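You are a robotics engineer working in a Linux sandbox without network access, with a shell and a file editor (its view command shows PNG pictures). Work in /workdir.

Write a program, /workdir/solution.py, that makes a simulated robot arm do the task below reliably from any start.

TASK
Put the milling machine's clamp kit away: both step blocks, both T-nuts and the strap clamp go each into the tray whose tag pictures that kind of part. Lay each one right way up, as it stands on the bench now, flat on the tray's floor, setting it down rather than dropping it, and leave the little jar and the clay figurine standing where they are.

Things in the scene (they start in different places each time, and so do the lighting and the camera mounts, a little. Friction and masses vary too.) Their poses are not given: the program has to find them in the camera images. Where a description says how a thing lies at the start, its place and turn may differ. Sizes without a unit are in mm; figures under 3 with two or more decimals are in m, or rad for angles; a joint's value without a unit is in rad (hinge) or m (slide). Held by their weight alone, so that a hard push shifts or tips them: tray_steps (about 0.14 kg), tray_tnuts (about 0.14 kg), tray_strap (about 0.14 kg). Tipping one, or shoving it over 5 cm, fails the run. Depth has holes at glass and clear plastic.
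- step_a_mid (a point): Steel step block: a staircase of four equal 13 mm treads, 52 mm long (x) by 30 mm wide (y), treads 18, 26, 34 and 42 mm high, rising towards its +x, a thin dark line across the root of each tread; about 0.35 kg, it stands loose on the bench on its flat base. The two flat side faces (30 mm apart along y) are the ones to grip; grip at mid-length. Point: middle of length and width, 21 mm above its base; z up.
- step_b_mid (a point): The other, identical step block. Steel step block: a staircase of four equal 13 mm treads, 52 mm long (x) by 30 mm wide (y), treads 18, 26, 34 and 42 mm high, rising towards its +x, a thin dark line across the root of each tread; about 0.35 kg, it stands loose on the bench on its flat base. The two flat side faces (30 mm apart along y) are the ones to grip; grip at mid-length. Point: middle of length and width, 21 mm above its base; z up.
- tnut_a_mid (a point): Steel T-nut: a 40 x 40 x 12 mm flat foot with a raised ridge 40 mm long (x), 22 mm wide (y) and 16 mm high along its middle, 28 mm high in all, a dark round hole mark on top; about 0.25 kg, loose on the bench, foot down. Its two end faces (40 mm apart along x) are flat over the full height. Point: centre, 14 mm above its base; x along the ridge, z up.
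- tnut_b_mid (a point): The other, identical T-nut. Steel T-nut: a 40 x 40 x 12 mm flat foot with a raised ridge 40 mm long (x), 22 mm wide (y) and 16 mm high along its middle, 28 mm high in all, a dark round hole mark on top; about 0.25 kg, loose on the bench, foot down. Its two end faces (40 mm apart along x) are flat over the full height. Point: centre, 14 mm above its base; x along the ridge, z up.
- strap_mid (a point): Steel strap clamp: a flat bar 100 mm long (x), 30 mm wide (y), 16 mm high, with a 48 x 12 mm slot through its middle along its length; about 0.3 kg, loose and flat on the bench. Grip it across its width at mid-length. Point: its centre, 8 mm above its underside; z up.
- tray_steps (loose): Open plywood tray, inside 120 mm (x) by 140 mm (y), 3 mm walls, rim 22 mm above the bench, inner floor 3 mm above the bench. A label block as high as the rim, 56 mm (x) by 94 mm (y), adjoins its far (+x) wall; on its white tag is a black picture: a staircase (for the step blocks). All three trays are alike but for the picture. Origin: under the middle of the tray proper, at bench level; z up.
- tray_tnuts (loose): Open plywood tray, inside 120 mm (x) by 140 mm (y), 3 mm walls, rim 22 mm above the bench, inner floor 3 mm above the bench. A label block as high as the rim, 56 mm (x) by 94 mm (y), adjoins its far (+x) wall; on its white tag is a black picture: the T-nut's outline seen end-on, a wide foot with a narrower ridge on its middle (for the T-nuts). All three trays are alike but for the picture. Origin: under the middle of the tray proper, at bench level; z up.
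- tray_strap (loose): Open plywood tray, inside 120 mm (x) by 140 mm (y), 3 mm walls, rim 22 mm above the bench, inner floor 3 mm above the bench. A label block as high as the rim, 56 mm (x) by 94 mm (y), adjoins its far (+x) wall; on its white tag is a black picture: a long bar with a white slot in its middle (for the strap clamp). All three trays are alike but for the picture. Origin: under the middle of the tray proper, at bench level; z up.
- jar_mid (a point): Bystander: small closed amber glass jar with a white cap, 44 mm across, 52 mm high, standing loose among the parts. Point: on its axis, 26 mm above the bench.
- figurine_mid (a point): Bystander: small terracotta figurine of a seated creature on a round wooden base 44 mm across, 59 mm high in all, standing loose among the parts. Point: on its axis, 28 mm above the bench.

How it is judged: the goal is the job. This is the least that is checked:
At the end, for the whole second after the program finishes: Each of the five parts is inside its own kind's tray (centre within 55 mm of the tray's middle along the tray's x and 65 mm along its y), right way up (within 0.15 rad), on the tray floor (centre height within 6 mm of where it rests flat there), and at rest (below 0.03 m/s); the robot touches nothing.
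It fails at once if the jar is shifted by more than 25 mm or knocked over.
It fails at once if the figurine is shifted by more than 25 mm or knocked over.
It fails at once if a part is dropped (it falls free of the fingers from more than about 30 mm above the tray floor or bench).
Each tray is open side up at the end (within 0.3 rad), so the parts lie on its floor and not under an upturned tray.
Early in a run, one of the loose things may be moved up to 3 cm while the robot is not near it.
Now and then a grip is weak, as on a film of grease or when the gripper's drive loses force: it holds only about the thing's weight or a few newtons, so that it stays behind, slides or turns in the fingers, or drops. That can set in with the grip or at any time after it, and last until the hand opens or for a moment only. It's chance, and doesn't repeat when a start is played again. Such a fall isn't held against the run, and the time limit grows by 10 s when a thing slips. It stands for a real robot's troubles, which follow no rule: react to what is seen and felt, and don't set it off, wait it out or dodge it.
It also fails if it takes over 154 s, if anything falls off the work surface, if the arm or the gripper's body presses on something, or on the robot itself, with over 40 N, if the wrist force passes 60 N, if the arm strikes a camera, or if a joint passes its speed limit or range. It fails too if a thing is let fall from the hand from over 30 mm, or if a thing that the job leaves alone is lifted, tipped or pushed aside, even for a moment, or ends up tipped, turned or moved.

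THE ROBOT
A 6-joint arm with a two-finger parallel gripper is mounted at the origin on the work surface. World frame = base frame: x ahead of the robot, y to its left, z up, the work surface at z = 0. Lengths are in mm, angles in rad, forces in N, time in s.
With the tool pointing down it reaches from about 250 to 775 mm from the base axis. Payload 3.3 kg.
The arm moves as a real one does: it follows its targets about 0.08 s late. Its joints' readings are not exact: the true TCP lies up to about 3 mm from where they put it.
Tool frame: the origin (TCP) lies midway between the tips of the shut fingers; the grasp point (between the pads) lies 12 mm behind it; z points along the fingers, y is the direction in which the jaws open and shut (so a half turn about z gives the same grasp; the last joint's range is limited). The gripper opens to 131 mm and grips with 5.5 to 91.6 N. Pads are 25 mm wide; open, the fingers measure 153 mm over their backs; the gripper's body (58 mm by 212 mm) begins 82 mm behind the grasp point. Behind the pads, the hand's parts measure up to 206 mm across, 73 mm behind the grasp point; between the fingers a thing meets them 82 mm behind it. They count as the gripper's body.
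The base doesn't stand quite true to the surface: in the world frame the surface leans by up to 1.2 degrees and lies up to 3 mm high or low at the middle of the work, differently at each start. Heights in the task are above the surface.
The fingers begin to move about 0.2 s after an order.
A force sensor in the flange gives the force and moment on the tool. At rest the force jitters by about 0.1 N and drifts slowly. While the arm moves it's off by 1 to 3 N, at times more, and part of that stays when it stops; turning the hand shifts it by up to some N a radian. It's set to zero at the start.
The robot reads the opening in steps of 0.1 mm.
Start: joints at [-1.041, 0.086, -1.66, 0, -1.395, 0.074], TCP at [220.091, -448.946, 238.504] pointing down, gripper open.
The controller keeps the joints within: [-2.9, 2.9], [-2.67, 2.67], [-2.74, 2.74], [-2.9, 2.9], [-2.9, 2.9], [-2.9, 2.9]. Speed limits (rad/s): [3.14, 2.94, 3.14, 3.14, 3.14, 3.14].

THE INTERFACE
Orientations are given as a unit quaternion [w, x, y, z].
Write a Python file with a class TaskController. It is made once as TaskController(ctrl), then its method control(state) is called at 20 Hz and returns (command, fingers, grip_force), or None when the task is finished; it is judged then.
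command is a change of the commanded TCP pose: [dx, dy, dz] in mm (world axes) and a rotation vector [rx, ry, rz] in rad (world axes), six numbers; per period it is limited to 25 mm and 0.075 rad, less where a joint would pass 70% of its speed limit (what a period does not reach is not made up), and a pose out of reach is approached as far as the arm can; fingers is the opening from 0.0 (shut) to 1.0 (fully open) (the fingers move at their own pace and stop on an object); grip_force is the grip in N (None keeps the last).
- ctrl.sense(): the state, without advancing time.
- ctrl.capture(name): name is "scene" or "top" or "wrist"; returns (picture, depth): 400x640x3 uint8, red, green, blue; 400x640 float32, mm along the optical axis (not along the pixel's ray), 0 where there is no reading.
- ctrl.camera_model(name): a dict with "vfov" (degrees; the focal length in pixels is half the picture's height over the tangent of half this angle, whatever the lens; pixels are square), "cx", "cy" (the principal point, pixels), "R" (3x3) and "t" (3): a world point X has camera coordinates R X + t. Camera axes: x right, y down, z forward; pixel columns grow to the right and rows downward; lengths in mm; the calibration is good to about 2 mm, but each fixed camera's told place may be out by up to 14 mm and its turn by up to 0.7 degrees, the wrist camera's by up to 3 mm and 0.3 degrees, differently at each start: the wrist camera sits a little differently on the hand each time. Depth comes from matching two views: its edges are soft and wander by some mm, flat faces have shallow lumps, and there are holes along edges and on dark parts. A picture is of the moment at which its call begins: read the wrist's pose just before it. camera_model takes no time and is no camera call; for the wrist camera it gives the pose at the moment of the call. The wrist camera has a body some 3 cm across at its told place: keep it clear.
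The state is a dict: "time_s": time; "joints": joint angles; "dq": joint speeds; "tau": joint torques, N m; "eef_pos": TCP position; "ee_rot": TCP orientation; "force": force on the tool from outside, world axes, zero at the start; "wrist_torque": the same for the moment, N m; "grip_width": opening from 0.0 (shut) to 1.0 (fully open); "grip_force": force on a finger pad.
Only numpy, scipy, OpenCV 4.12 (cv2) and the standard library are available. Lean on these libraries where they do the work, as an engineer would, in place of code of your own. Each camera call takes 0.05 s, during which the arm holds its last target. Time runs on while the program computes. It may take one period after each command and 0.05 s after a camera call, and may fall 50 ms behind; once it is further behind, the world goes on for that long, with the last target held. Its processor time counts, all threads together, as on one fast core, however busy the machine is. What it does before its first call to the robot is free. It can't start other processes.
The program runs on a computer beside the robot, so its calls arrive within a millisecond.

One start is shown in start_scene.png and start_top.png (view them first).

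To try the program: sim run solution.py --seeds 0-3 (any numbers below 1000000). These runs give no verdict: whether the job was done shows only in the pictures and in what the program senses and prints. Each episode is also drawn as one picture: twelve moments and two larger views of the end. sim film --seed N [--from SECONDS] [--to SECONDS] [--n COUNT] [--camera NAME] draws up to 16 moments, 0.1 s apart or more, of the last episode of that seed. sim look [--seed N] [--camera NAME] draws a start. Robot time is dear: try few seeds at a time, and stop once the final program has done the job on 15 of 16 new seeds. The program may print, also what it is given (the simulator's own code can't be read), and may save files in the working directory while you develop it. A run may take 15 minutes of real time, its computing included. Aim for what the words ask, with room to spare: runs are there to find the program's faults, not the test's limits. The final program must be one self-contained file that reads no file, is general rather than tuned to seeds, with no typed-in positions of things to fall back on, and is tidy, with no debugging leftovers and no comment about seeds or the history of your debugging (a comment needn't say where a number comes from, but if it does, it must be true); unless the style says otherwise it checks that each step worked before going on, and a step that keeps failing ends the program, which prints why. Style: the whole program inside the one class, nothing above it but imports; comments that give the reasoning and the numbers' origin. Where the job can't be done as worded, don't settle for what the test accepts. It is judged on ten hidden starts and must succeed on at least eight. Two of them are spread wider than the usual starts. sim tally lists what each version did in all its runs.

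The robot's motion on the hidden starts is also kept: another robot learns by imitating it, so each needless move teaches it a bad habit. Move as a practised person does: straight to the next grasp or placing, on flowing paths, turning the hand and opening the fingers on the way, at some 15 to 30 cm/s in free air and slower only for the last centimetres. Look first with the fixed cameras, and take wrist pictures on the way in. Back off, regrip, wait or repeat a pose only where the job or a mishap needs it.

```bash
cd /workdir; ls -la; sim --help; nproc; python3 -V
```

View /workdir/start_scene.png

View /workdir/start_top.png

```text
total 736
drwxr-xr-x  3 agent agent   4096 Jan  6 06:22 .
drwxr-xr-x 23 root  root    4096 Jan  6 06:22 ..
drwxr-xr-x  2 agent agent   4096 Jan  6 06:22 pics
-rw-r--r--  1 agent agent 396027 Jan  1  1970 start_scene.png
-rw-r--r--  1 agent agent 342963 Jan  1  1970 start_top.png
usage: sim [-h] {run,look,film,tally} ...

positional arguments:
  {run,look,film,tally}

options:
  -h, --help            show this help message and exit
4
Python 3.13.15
```

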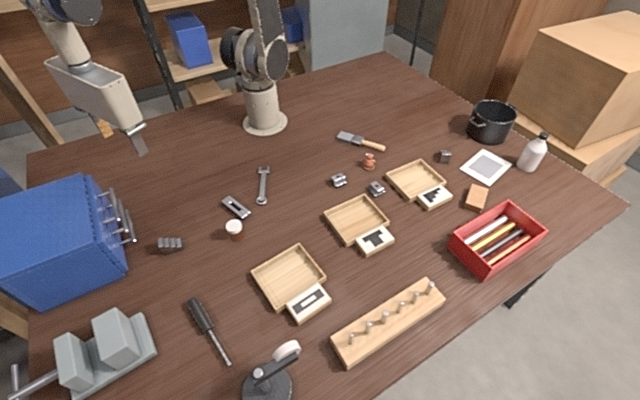

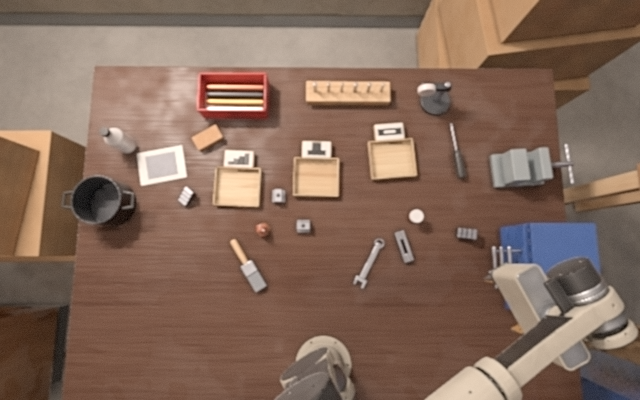

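```bash
cd /workdir; for c in run look film tally; do sim $c --help; done; ls pics; for s in 1 2 3; do sim look --seed $s --camera top; done; sim look --seed 1 --camera wrist; python3 -c "import cv2,scipy,numpy;print(cv2.__version__,scipy.__version__,numpy.__version__)"; python3 -c "import matplotlib"
```

```text
usage: sim run [-h] [--seeds SEEDS] [--film] program

positional arguments:
  program

options:
  -h, --help     show this help message and exit
  --seeds SEEDS
  --film
usage: sim look [-h] [--seed SEED] [--camera CAMERA]

options:
  -h, --help       show this help message and exit
  --seed SEED
  --camera CAMERA
usage: sim film [-h] [--seed SEED] [--from START] [--to STOP] [--n N]
                [--camera CAMERA]

options:
  -h, --help       show this help message and exit
  --seed SEED
  --from START
  --to STOP
  --n N
  --camera CAMERA
usage: sim tally [-h] [program]

positional arguments:
  program

options:
  -h, --help  show this help message and exit
picture: /workdir/pics/look_1.png
picture: /workdir/pics/look_2.png
picture: /workdir/pics/look_3.png
picture: /workdir/pics/look_4.png
4.12.0 1.16.1 2.3.5
Traceback (most recent call last):
  File "<string>", line 1, in <module>
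    import matplotlib
ModuleNotFoundError: No module named 'matplotlib'
```

View /workdir/pics/look_1.png

View /workdir/pics/look_2.png

View /workdir/pics/look_3.png

View /workdir/pics/look_4.png

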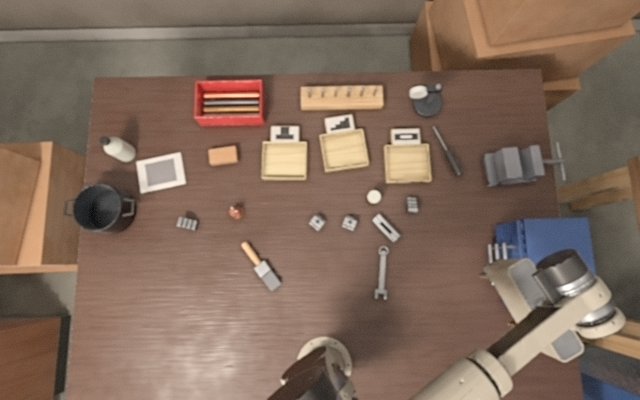

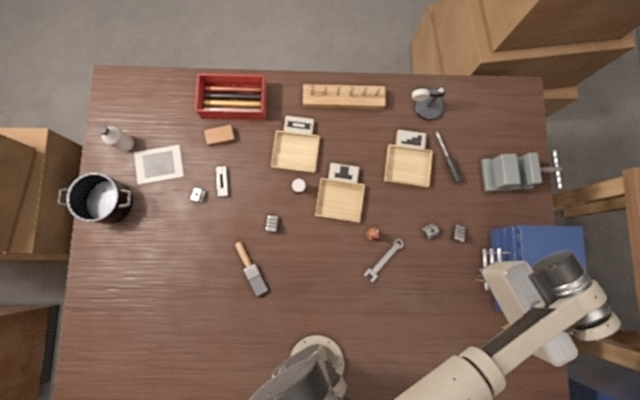

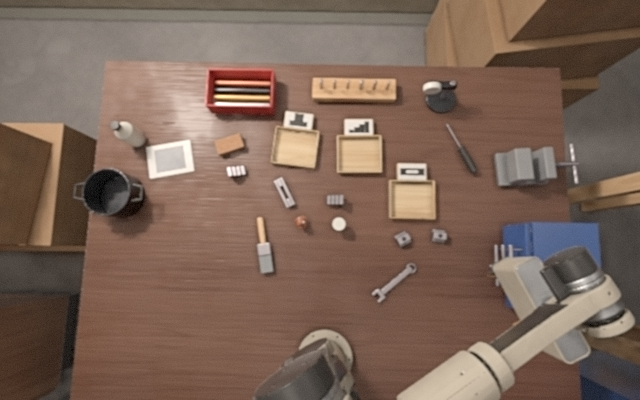

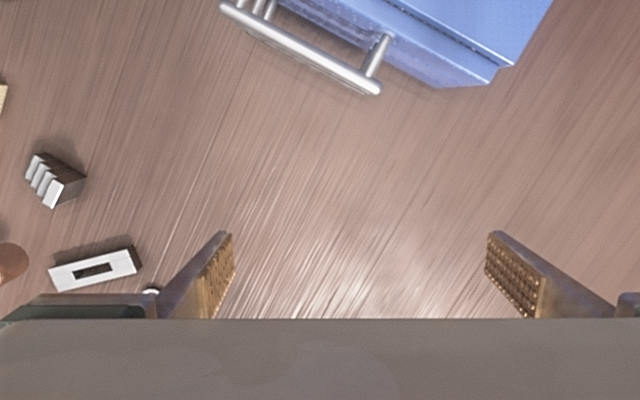

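```bash
cd /workdir; mkdir -p data; cat > probe.py <<'E'
import numpy as np, pickle, time, glob
class TaskController:
    def __init__(s, ctrl):
        s.c=ctrl
    def control(s, st):
        d={'st':st}
        for n in ['top','scene','wrist']:
            d[n]=[s.c.capture(n) for i in range(3 if n!='wrist' else 1)]; d[n+'_m']=s.c.camera_model(n)
        k=len(glob.glob('/workdir/data/p*.pkl'))
        import os
        f='/workdir/data/p%d_%d.pkl'%(k,os.getpid())
        pickle.dump(d,open(f,'wb'))
        print(f,st,[d[n+'_m'] for n in ['top','scene','wrist']])
        return None
E
time sim run probe.py --seeds 0-1; ls data
```

```text
seed 0: ran (1.65 s)
  peaks (forces smoothed over 0.04 s; joint_speed as a share of its limit): {'wrist_N': 0.02, 'joint_speed': 0.0}
  printed:
    /workdir/data/p1_1127.pkl {'time_s': 0.0, 'joints': array([-1.04100888e+00,  8.64857444e-02, -1.66076639e+00,  1.20318818e-04,
           -1.39520528e+00,  7.39681558e-02]), 'dq': array([ 0.00147381, -0.00074137, -0.0033803 , -0.00083644, -0.00141506,
           -0.00015266]), 'tau': array([-1.49694229e-01, -2.20959083e+01,  2.31199763e+01, -1.00088938e+00,
            3.70360377e-02,  2.74257831e-03]), 'eef_pos': array([ 220.01115346, -448.73766736,  238.08922399]), 'ee_rot': array([-2.53452758e-04,  8.48580848e-01, -5.29065548e-01, -3.55277455e-04]), 'force': array([0., 0., 0.]), 'wrist_torque': array([-6.27189659e-05, -8.82475888e-04,  5.33818842e-04]), 'grip_force': 0.0, 'grip_width': 0.9998932764140877} [{'vfov': 57.76202872617912, 'cx': 319.8881538061812, 'cy': 201.580403792045, 'R': array([[-0.01300648, -0.99986678, -0.00986151],
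           [-0.98862514,  0.01433687, -0.14971571],
           [ 0.14983715,  0.00780207, -0.98867991]]), 't': array([   2.23079212,  515.44122256, 1119.05899322])}, {'vfov': 61.636965147290205, 'cx': 330.7907288000557, 'cy': 194.44928120888773, 'R': array([[ 0.54584715,  0.83776682,  0.01405824],
           [ 0.63161368, -0.40038749, -0.66389307],
           [-0.55055885,  0.37126352, -0.74769536]]), 't': array([-279.32898101, -271.37917746, 1308.7903308 ])}, {'vfov': 55.86566064982424, 'cx': 323.7640075598954, 'cy': 194.8701790615548, 'R': array([[-0.89807278, -0.43984538, -0.00115069],
           [-0.42448507,  0.86601893,  0.26424163],
           [-0.11522894,  0.23779667, -0.96445582]]), 't': array([ 21.80797387, 447.22888564, 560.57312368])}]
seed 1: ran (1.65 s)
  peaks (forces smoothed over 0.04 s; joint_speed as a share of its limit): {'wrist_N': 0.02, 'joint_speed': 0.0}
  printed:
    /workdir/data/p0_1126.pkl {'time_s': 0.0, 'joints': array([-1.04100401e+00,  8.65004784e-02, -1.66078948e+00,  9.71902987e-05,
           -1.39519997e+00,  7.40074062e-02]), 'dq': array([-4.58162310e-04,  5.89958260e-04, -2.16118546e-03, -3.58930657e-05,
            2.25063813e-03,  2.42354669e-03]), 'tau': array([ 3.14807749e-01, -2.21701754e+01,  1.91613391e+01, -9.29628142e-01,
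            3.68480853e-02,  6.57195067e-03]), 'eef_pos': array([ 220.00219651, -448.7332659 ,  238.07230108]), 'ee_rot': array([-2.50921383e-04,  8.48572818e-01, -5.29078414e-01, -3.74968748e-04]), 'force': array([0., 0., 0.]), 'wrist_torque': array([0.0102284 , 0.00681854, 0.00385417]), 'grip_force': 0.0, 'grip_width': 0.9998932764140877} [{'vfov': 57.76202872617912, 'cx': 319.8881538061812, 'cy': 201.580403792045, 'R': array([[-0.01980481, -0.9997738 , -0.00775383],
           [-0.98949666,  0.02071077, -0.14306438],
           [ 0.1431926 ,  0.00483902, -0.98968301]]), 't': array([  30.09447867,  501.61895541, 1138.28079473])}, {'vfov': 61.636965147290205, 'cx': 330.7907288000557, 'cy': 194.44928120888773, 'R': array([[ 5.69003307e-01,  8.22335216e-01,  1.67601437e-04],
           [ 5.93756816e-01, -4.10700668e-01, -6.91937717e-01],
           [-5.68935919e-01,  3.93814364e-01, -7.21957178e-01]]), 't': array([-300.76705803, -264.76508545, 1291.06700522])}, {'vfov': 55.86566064982424, 'cx': 323.7640075598954, 'cy': 194.8701790615548, 'R': array([[-0.89807653, -0.43983774, -0.00114244],
           [-0.42447556,  0.86602313,  0.26424313],
           [-0.11523472,  0.23779549, -0.96445542]]), 't': array([ 21.79987954, 447.22743691, 560.57493768])}]
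2 run
p0_1126.pkl
p1_1127.pkl

real	0m12.309s
user	0m0.063s
sys	0m0.029s
```

```bash
cd /workdir; cat > v.py <<'E'
import numpy as np,cv2,pickle,sys
from scipy.spatial.transform import Rotation as Rot
def cloud(d,m):
    f=200/np.tan(np.radians(m['vfov'])/2)
    v,u=np.mgrid[:400,:640]
    P=np.dstack([(u-m['cx'])/f*d,(v-m['cy'])/f*d,d])
    return (P-m['t'])@m['R']
def hv(z,ok,lo=-10,hi=60):
    im=cv2.applyColorMap(np.clip((z-lo)/(hi-lo)*255,0,255).astype(np.uint8),cv2.COLORMAP_TURBO); im[~ok]=0; return im
if __name__=='__main__':
    d=pickle.load(open(sys.argv[1],'rb'))
    rows=[]
    for n in ['top','scene']:
        im,dp=d[n][0]; P=cloud(dp,d[n+'_m'])
        sl=(slice(100,300),slice(150,500))
        dm=np.median([x[1] for x in d[n]],0)
        rows.append(np.hstack([cv2.resize(x[sl],None,fx=2.5,fy=2.5,interpolation=cv2.INTER_CUBIC) for x in [im[...,::-1],hv(P[...,2],dp>0)]]))
        print(np.std((d[n][0][1]-d[n][1][1])[250:300,150:220]), np.std(d[n][0][0][250:300,150:220].astype(float)-d[n][1][0][250:300,150:220]))
        print(-d[n+'_m']['R'].T@d[n+'_m']['t'])
    cv2.imwrite('pics/a.png',np.vstack(rows))
    im,dp=d['wrist'][0];m=d['wrist_m']; P=cloud(dp,m)
    cv2.imwrite('pics/b.png',np.hstack([im[...,::-1],hv(P[...,2],dp>0)]))
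    st=d['st'];R=Rot.from_quat(st['ee_rot'],scalar_first=True).as_matrix()
    print(R.T@(-m['R'].T@m['t']-st['eef_pos']), m['R']@R,R)
E
python3 v.py data/p0*
```

View /workdir/pics/a.png

View /workdir/pics/b.png

```text
116.37797 2.342751641062424
[ 333.95290598   14.19058813 1198.53431554]
80.68773 3.6996437396664987
[1062.87791742 -369.84858526  748.9445522 ]
[  79.537981    -21.08573465 -184.49656189] [[-3.48558872e-04  9.99999319e-01  1.11367866e-03]
 [-9.64694025e-01 -4.29395921e-05 -2.63373187e-01]
 [-2.63372960e-01 -1.16616021e-03  9.64693384e-01]] [[ 4.40151782e-01 -8.97923310e-01 -3.70862401e-04]
 [-8.97922934e-01 -4.40151937e-01  8.22625871e-04]
 [-9.01890749e-04 -2.90743881e-05 -9.99999593e-01]]
```

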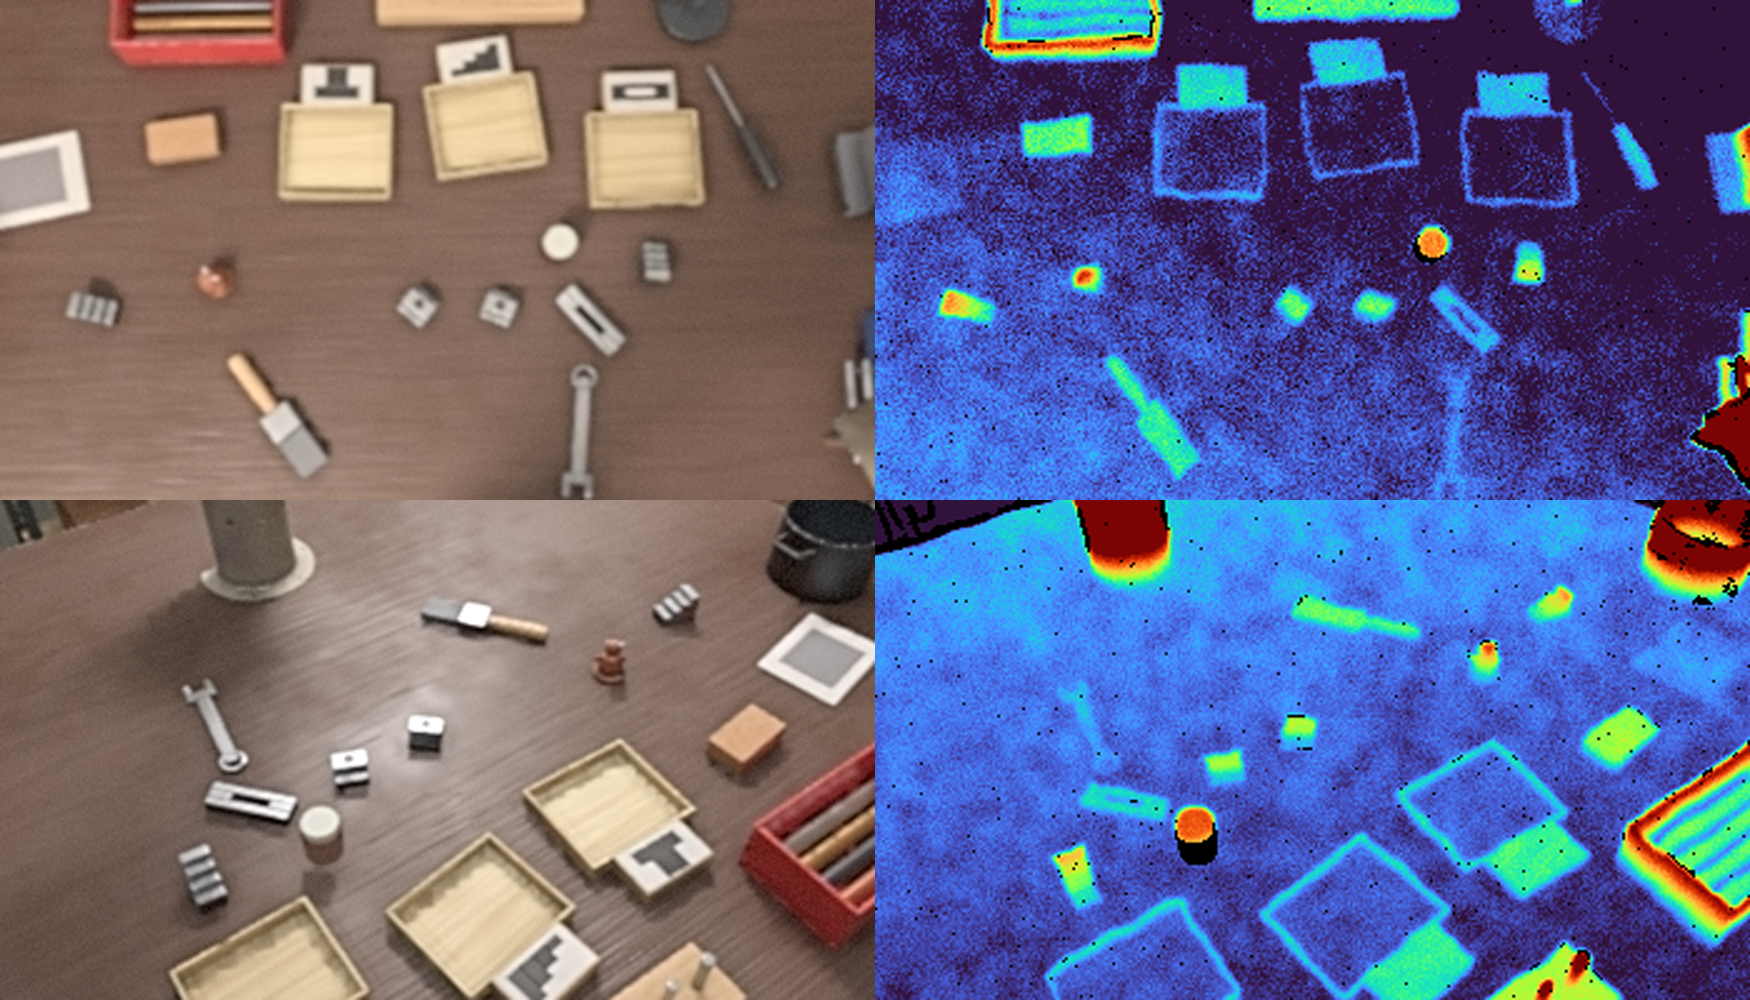

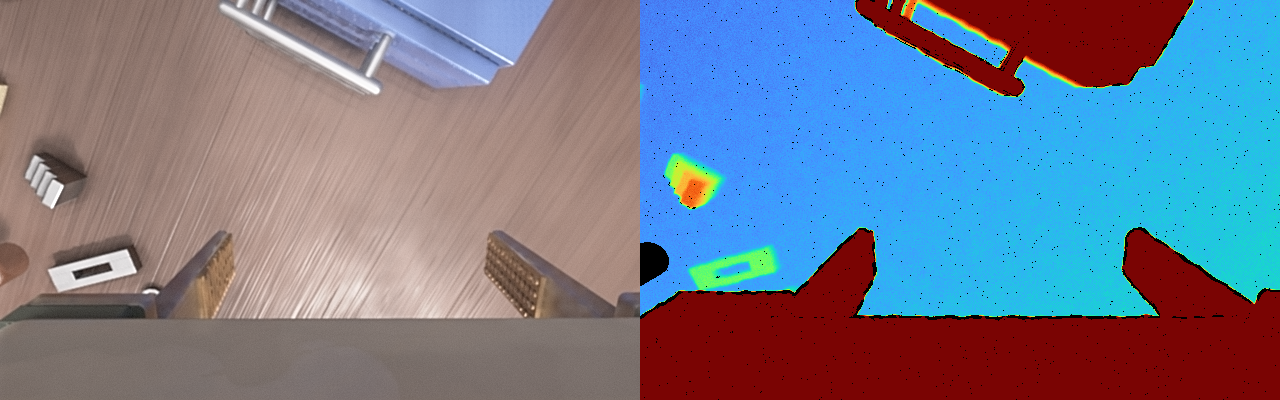

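```bash
cd /workdir; sed -i 's/^        print(f,st.*/        print(f)/' probe.py; sim run probe.py --seeds 2-9 | grep -E "seed|pkl"
cat > probe2.py <<'E'
import numpy as np, pickle
from scipy.spatial.transform import Rotation as Rot
class TaskController:
    def __init__(s, ctrl):
        s.c=ctrl; s.g=s.run(); s.log=[]; s.pics=[]; s.f=1.0
    def control(s, st):
        s.st=st; s.log.append((st,getattr(s,'p',None)))
        r=next(s.g,None)
        if r is None: pickle.dump((s.log,s.pics),open('/workdir/data/move.pkl','wb'))
        return r
    def pic(s):
        st=s.c.sense(); m=s.c.camera_model('wrist'); s.pics.append((st,m,s.c.capture('wrist')))
    def go(s,q,T,dy=0,pics=()):
        n=int(T*20); p0=s.p; a=0
        for i in range(1,n+1):
            t=i/n; b=t*t*(3-2*t); p=p0+(np.array(q)-p0)*b
            if i in pics: s.pic()
            d=p-s.p; s.p=p
            yield (np.r_[d,0,0,dy*(b-a)],s.f,30.); a=b
    def run(s):
        s.p=s.st['eef_pos'].copy()
        s.f=55/131
        yield from s.go([400,-180,130],2,1.115,pics=(30,))
        yield from s.go(s.p,.4); s.pic()
        yield from s.go([400,0,110],1.2,pics=(12,))
        yield from s.go(s.p,.4); s.pic()
        yield from s.go([540,100,80],1.2,1.0,pics=(12,))
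        yield from s.go(s.p,.4); s.pic()
        s.f=0
        yield from s.go([310,20,80],1.5,-1.0); 
        yield from s.go(s.p,.4); s.pic()
        yield from s.go([310,20,15],.8);yield from s.go(s.p,.4); s.pic()
        f0=s.st['force'][2]
        for i in range(40):
            if s.st['force'][2]-f0>3: break
            s.p=s.p+[0,0,-.75]; yield (np.r_[0,0,-.75,0,0,0],s.f,30.)
        yield from s.go(s.p,.5)
        s.f=1
        yield from s.go([310,20,80],1)
E
sim run probe2.py --seeds 1
cat > v2.py <<'E'
from v import *
log,pics=pickle.load(open('data/move.pkl','rb'))
np.set_printoptions(precision=1,suppress=True,linewidth=200)
for i,(st,p) in enumerate(log):
    if i<50 or i>150: print('%.2f'%st['time_s'],p,st['eef_pos'],st['force'],'%.1f %.1f'%(st['grip_width']*131,st['grip_force']))
rows=[np.hstack([im[...,::-1],hv(cloud(dp,m)[...,2],dp>0)]) for st,m,(im,dp) in pics]
cv2.imwrite('pics/a.png',np.vstack([np.hstack([rows[i][:330],rows[i+1][:330]]) for i in range(0,8,2)]))
E
python3 v2.py
```

View /workdir/pics/a.png

```text
seed 2: ran (1.65 s)
    /workdir/data/p3_1876.pkl
seed 3: ran (1.65 s)
    /workdir/data/p2_1878.pkl
seed 4: ran (1.65 s)
    /workdir/data/p4_1875.pkl
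seed 5: ran (1.65 s)
    /workdir/data/p5_1881.pkl
seed 6: ran (1.65 s)
    /workdir/data/p7_3265.pkl
seed 7: ran (1.65 s)
    /workdir/data/p6_3268.pkl
seed 8: ran (1.65 s)
    /workdir/data/p8_3271.pkl
seed 9: ran (1.65 s)
    /workdir/data/p9_3274.pkl
seed 1: ran (12.85 s)
  peaks (forces smoothed over 0.04 s; joint_speed as a share of its limit): {'wrist_N': 48.88, 'joint_speed': 0.33}
seed 1 drawn, picture: /workdir/pics/film_11_1.png
1 run
0.00 None [ 220.  -448.7  238.1] [0. 0. 0.] 131.0 0.0
0.05 [ 220.3 -448.2  237.9] [ 220.  -448.7  238.1] [-0.   0.   0.2] 131.0 0.0
0.10 [ 221.3 -446.8  237.3] [ 220.  -448.7  238.1] [-0.1 -0.1  0.1] 131.0 0.0
0.15 [ 222.9 -444.4  236.3] [ 220.4 -448.3  237.8] [-0.7 -0.3  0.6] 131.0 0.0
0.20 [ 225.  -441.2  235. ] [ 221.4 -446.4  237. ] [-0.4 -0.6  0.5] 131.0 0.0
0.25 [ 227.7 -437.2  233.4] [ 223.3 -443.5  235.5] [ 0.3 -0.4 -0.6] 126.0 0.0
0.30 [ 230.9 -432.4  231.5] [ 225.9 -439.7  233.8] [-0.4 -0.4  0.5] 116.5 0.0
0.35 [ 234.6 -426.9  229.3] [ 229.  -434.9  232. ] [-0.6 -0.4  0.8] 105.7 0.0
0.40 [ 238.7 -420.8  226.8] [ 232.7 -429.3  230. ] [ 0.1 -0.5  1.4] 94.2 0.0
0.45 [ 243.2 -414.   224.1] [ 236.8 -423.3  227.8] [-0.7 -0.1  0.5] 82.7 0.0
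0.50 [ 248.1 -406.7  221.2] [ 241.4 -416.6  225.3] [-0.1  1.1  1.1] 71.1 0.0
0.55 [ 253.4 -398.9  218. ] [ 246.2 -409.4  222.6] [0.6 1.6 1.3] 61.0 0.0
0.60 [ 258.9 -390.7  214.7] [ 251.4 -401.8  219.6] [0.3 0.6 0.1] 57.1 0.0
0.65 [ 264.7 -382.   211.2] [ 256.8 -393.7  216.4] [ 0.4  0.4 -1.1] 55.7 0.0
0.70 [ 270.7 -373.   207.6] [ 262.5 -385.1  213. ] [ 0.8  0.2 -1.4] 55.2 0.0
0.75 [ 277.  -363.7  203.9] [ 268.4 -376.2  209.5] [ 1.   1.2 -2.2] 55.1 0.0
0.80 [ 283.4 -354.1  200. ] [ 274.5 -367.   205.8] [ 0.2 -0.2  0.3] 55.0 0.0
0.85 [ 289.9 -344.4  196.1] [ 280.8 -357.5  202. ] [-0.2  0.1 -0.4] 55.0 0.0
0.90 [ 296.5 -334.5  192.1] [ 287.3 -347.8  198.1] [0.7 1.3 0.2] 55.0 0.0
0.95 [ 303.3 -324.4  188.1] [ 293.9 -337.9  194.2] [1.1 1.1 0.1] 55.0 0.0
1.00 [ 310.  -314.4  184. ] [ 300.5 -327.9  190.2] [0.9 0.5 1.5] 55.0 0.0
1.05 [ 316.7 -304.3  180. ] [ 307.2 -317.9  186.2] [-0.3  0.9  1.4] 55.0 0.0
1.10 [ 323.5 -294.3  176. ] [ 313.9 -307.8  182.1] [-0.5  1.5 -0.2] 55.0 0.0
1.15 [ 330.1 -284.4  172. ] [ 320.6 -297.7  178.1] [-0.4  0.8 -1.8] 55.0 0.0
1.20 [ 336.6 -274.6  168. ] [ 327.3 -287.8  174.1] [ 1.1  1.8 -0.6] 55.0 0.0
1.25 [ 343.  -265.   164.2] [ 333.9 -277.9  170.1] [1.3 1.9 0.1] 55.0 0.0
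1.30 [ 349.3 -255.7  160.4] [ 340.3 -268.3  166.5] [0.6 2.1 1.6] 55.0 0.0
1.35 [ 355.3 -246.7  156.8] [ 346.8 -258.9  163.4] [1.1 2.2 0.3] 55.0 0.0
1.40 [ 361.1 -238.   153.3] [ 353.1 -249.9  160.6] [ 2.2  2.8 -0.4] 55.0 0.0
1.45 [ 366.6 -229.8  150. ] [ 359.2 -241.2  157.7] [ 2.9  3.6 -0.5] 55.0 0.0
1.55 [ 371.9 -222.   146.9] [ 367.3 -228.5  152.7] [0.7 2.8 0.2] 55.0 0.0
1.60 [ 376.8 -214.7  144. ] [ 370.6 -224.   150.7] [-0.4  2.9 -0.7] 55.0 0.0
1.65 [ 381.3 -207.9  141.2] [ 375.3 -217.9  148.1] [ 0.4  3.8 -0.1] 55.0 0.0
1.70 [ 385.4 -201.8  138.8] [ 379.9 -211.1  145.3] [ 0.5  2.2 -0.4] 55.0 0.0
1.75 [ 389.1 -196.3  136.6] [ 384.1 -204.5  142.5] [ 0.9  3.5 -0.7] 55.0 0.0
1.80 [ 392.3 -191.5  134.6] [ 387.9 -198.6  140. ] [0.6 4.2 1. ] 55.0 0.0
1.85 [ 395.  -187.5  133. ] [ 391.3 -193.4  137.8] [2. 4. 2.] 55.0 0.0
1.90 [ 397.1 -184.3  131.7] [ 394.3 -189.   135.8] [2.1 3.7 0.9] 55.0 0.0
1.95 [ 398.7 -181.9  130.8] [ 396.6 -185.5  134. ] [ 2.5  4.2 -0.4] 55.0 0.0
2.00 [ 399.7 -180.5  130.2] [ 398.3 -182.7  132.4] [ 1.6  3.7 -0.3] 55.0 0.0
2.05 [ 400. -180.  130.] [ 399.3 -180.9  131.3] [ 1.6  4.  -0. ] 55.0 0.0
2.10 [ 400. -180.  130.] [ 399.7 -180.   130.6] [ 1.5  3.6 -0.2] 55.0 0.0
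2.15 [ 400. -180.  130.] [ 399.8 -179.9  130.4] [ 1.1  3.1 -0.3] 55.0 0.0
2.20 [ 400. -180.  130.] [ 399.8 -179.9  130.3] [ 1.2  2.9 -0.1] 55.0 0.0
2.25 [ 400. -180.  130.] [ 399.8 -179.9  130.3] [ 1.1  2.9 -0.1] 55.0 0.0
2.30 [ 400. -180.  130.] [ 399.8 -179.9  130.3] [ 1.3  3.1 -0.3] 55.0 0.0
2.35 [ 400. -180.  130.] [ 399.8 -179.9  130.3] [ 1.1  2.9 -0.2] 55.0 0.0
2.40 [ 400. -180.  130.] [ 399.8 -179.9  130.3] [0.8 3.  0. ] 55.0 0.0
2.45 [ 400. -180.  130.] [ 399.8 -179.9  130.3] [ 1.1  3.1 -0.1] 55.0 0.0
2.55 [ 400.  -179.1  129.9] [ 399.9 -179.9  130.3] [ 1.   3.1 -0.2] 55.0 0.0
7.90 [310.   20.   79.3] [310.6  20.   80.9] [1.6 3.4 0.2] 0.5 0.0
7.95 [310.   20.   77.2] [310.2  19.9  80.6] [2.3 3.3 0.9] 0.5 0.0
8.00 [310.  20.  74.] [309.3  19.7  79.5] [0.7 3.5 1.5] 0.5 0.0
8.05 [310.   20.   69.8] [309.4  19.7  77. ] [0.5 4.1 0.6] 0.5 0.0
8.10 [310.   20.   64.9] [310.   19.8  73.1] [0.9 3.5 1.4] 0.5 0.0
8.15 [310.   20.   59.4] [310.1  19.8  68.2] [1.8 2.8 1. ] 0.5 0.0
8.20 [310.   20.   53.6] [309.8  19.8  62.5] [ 1.5  4.6 -0.2] 0.5 0.0
8.25 [310.   20.   47.5] [309.5  19.7  56.4] [0.2 3.5 0.2] 0.5 0.0
8.30 [310.   20.   41.4] [309.2  19.6  50.2] [0.6 4.2 1.1] 0.5 0.0
8.35 [310.   20.   35.6] [309.   19.6  44. ] [0.5 3.4 0.1] 0.5 0.0
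8.40 [310.   20.   30.1] [308.8  19.6  37.9] [2.  3.3 0.5] 0.5 0.0
8.45 [310.   20.   25.2] [308.7  19.5  32.2] [ 2.1  3.5 -0.5] 0.5 0.0
8.50 [310.  20.  21.] [308.5  19.5  26.9] [ 1.6  3.3 -0.4] 0.5 0.0
8.55 [310.   20.   17.8] [308.3  19.5  22.3] [ 1.   3.8 -0.2] 0.5 0.0
8.60 [310.   20.   15.7] [308.4  19.5  18.6] [ 0.8  4.3 -1. ] 0.5 0.0
8.65 [310.  20.  15.] [308.5  19.5  16.1] [ 1.   3.4 -0.7] 0.5 0.0
8.70 [310.  20.  15.] [308.6  19.5  14.8] [ 1.1  3.2 -0.7] 0.5 0.0
8.75 [310.  20.  15.] [308.8  19.6  14.6] [1.6 3.3 0.5] 0.5 0.0
8.80 [310.  20.  15.] [308.9  19.6  14.6] [1.2 3.4 0.1] 0.5 0.0
8.85 [310.  20.  15.] [309.   19.6  14.6] [1.3 3.4 0.2] 0.5 0.0
8.90 [310.  20.  15.] [309.   19.6  14.6] [1.2 3.4 0.4] 0.5 0.0
8.95 [310.  20.  15.] [309.1  19.6  14.6] [1.2 3.4 0.2] 0.5 0.0
9.00 [310.  20.  15.] [309.1  19.6  14.6] [1.2 3.3 0.4] 0.5 0.0
9.05 [310.  20.  15.] [309.1  19.6  14.6] [1.2 3.4 0.2] 0.5 0.0
9.15 [310.   20.   14.2] [309.2  19.6  14.6] [1.2 3.4 0.5] 0.5 0.0
9.20 [310.   20.   13.5] [309.7  19.7  14.6] [1.3 3.5 0.5] 0.5 0.0
9.25 [310.   20.   12.8] [310.5  19.9  14.6] [1.6 3.6 0.3] 0.5 0.0
9.30 [310.  20.  12.] [311.3  20.   14.6] [1.4 3.9 0.4] 0.5 0.0
9.35 [310.   20.   11.2] [311.9  20.1  14.4] [1.1 3.3 0.6] 0.5 0.0
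9.40 [310.   20.   10.5] [312.   20.1  13.7] [ 1.1  3.5 -0.1] 0.5 0.0
9.45 [310.   20.    9.8] [311.6  20.1  12.6] [1.1 3.4 0.3] 0.5 0.0
9.50 [310.  20.   9.] [311.2  20.   11.5] [ 1.3  3.3 -0.1] 0.5 0.0
9.55 [310.   20.    8.2] [310.8  19.9  10.4] [1.5 3.8 0.4] 0.5 0.0
9.60 [310.   20.    7.5] [310.5  19.9   9.4] [1.3 3.7 0.5] 0.5 0.0
9.65 [310.   20.    6.8] [310.4  19.8   8.5] [1.5 3.1 0.3] 0.5 0.0
9.70 [310.  20.   6.] [310.3  19.8   7.6] [1.6 3.4 0.6] 0.5 0.0
9.75 [310.   20.    5.2] [310.2  19.8   6.8] [1.2 3.4 0.9] 0.5 0.0
9.80 [310.   20.    4.5] [310.2  19.8   6. ] [0.9 3.  0.9] 0.5 0.0
9.85 [310.   20.    3.8] [310.2  19.8   5.3] [1.  3.2 0.5] 0.5 0.0
9.90 [310.  20.   3.] [310.2  19.8   4.5] [0.9 3.2 0.1] 0.5 0.0
9.95 [310.   20.    2.2] [310.2  19.8   3.7] [ 1.   3.2 -0.1] 0.5 0.0
10.00 [310.   20.    1.5] [310.1  19.8   3. ] [ 1.4  3.4 -0.1] 0.5 0.0
10.05 [310.   20.    0.8] [310.1  19.8   2.2] [ 0.3  3.7 10.6] 0.5 5.4
10.10 [310.   20.    0.8] [310.1  19.7   2. ] [-3.5  8.7 50.4] 0.5 25.2
10.15 [310.   20.    0.8] [310.1  19.8   2. ] [-4.9  8.3 48.5] 0.5 24.0
10.20 [310.   20.    0.8] [310.1  19.8   2. ] [-4.8  8.  48.7] 0.5 24.1
10.25 [310.   20.    0.8] [310.1  19.8   2. ] [-4.9  8.1 48.5] 0.5 24.1
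10.30 [310.   20.    0.8] [310.1  19.8   2. ] [-5.   8.2 48.6] 0.5 24.1
10.35 [310.   20.    0.8] [310.1  19.8   2. ] [-5.1  8.1 48.6] 0.5 24.1
10.40 [310.   20.    0.8] [310.1  19.8   2. ] [-4.8  8.5 48.5] 0.5 24.1
10.45 [310.   20.    0.8] [310.1  19.8   2. ] [-4.8  8.4 48.6] 0.5 24.1
10.50 [310.   20.    0.8] [310.1  19.8   2. ] [-5.1  8.2 48.6] 0.5 24.1
10.55 [310.   20.    0.8] [310.1  19.7   2. ] [-4.7  8.3 48.6] 0.5 24.1
10.60 [310.   20.    1.3] [310.1  19.8   2. ] [-4.8  8.1 48.6] 0.5 24.1
10.65 [310.  20.   3.] [310.1  19.8   2. ] [-5.   8.2 48.5] 0.5 23.9
10.70 [310.   20.    5.6] [310.1  19.8   2.2] [-2.1  6.2 21.4] 0.5 10.6
10.75 [310.  20.   9.] [309.9  19.7   2.9] [ 2.4  3.8 -0.5] 0.5 0.0
10.80 [310.   20.   13.1] [308.3  19.4   4.6] [ 1.3  4.1 -0.9] 5.5 0.0
10.85 [310.   20.   17.9] [306.3  19.    7.5] [ 0.1  4.2 -0.6] 14.8 0.0
10.90 [310.   20.   23.1] [305.6  18.9  12.1] [ 0.7  3.5 -0.4] 25.8 0.0
10.95 [310.   20.   28.6] [306.4  19.   17.9] [1.5 4.1 0.6] 37.1 0.0
11.00 [310.   20.   34.5] [307.5  19.3  24.1] [ 1.5  2.3 -0. ] 48.8 0.0
11.05 [310.   20.   40.4] [308.2  19.4  30.3] [0.6 3.3 0.8] 60.4 0.0
11.10 [310.   20.   46.3] [308.5  19.4  36.3] [0.9 3.2 0.1] 72.1 0.0
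11.15 [310.   20.   52.1] [308.5  19.5  42.3] [ 1.7  3.1 -0.6] 83.8 0.0
11.20 [310.   20.   57.7] [308.6  19.5  48.2] [0.9 3.4 0.3] 95.5 0.0
11.25 [310.   20.   62.9] [308.7  19.5  53.9] [1.9 3.6 0.3] 107.1 0.0
11.30 [310.   20.   67.6] [308.9  19.5  59.3] [0.9 4.  0.1] 118.8 0.0
11.35 [310.   20.   71.8] [309.   19.5  64.3] [ 1.8  4.3 -0.2] 126.7 0.0
11.40 [310.   20.   75.2] [309.1  19.6  69. ] [ 1.6  3.  -0.7] 129.5 0.0
11.45 [310.   20.   77.8] [309.5  19.6  73.2] [ 1.5  2.8 -0. ] 130.5 0.0
11.50 [310.   20.   79.4] [309.8  19.7  76.5] [1.2 3.1 0.1] 130.9 0.0
11.55 [310.  20.  80.] [310.1  19.7  78.8] [1.3 3.2 0.9] 131.0 0.0
```

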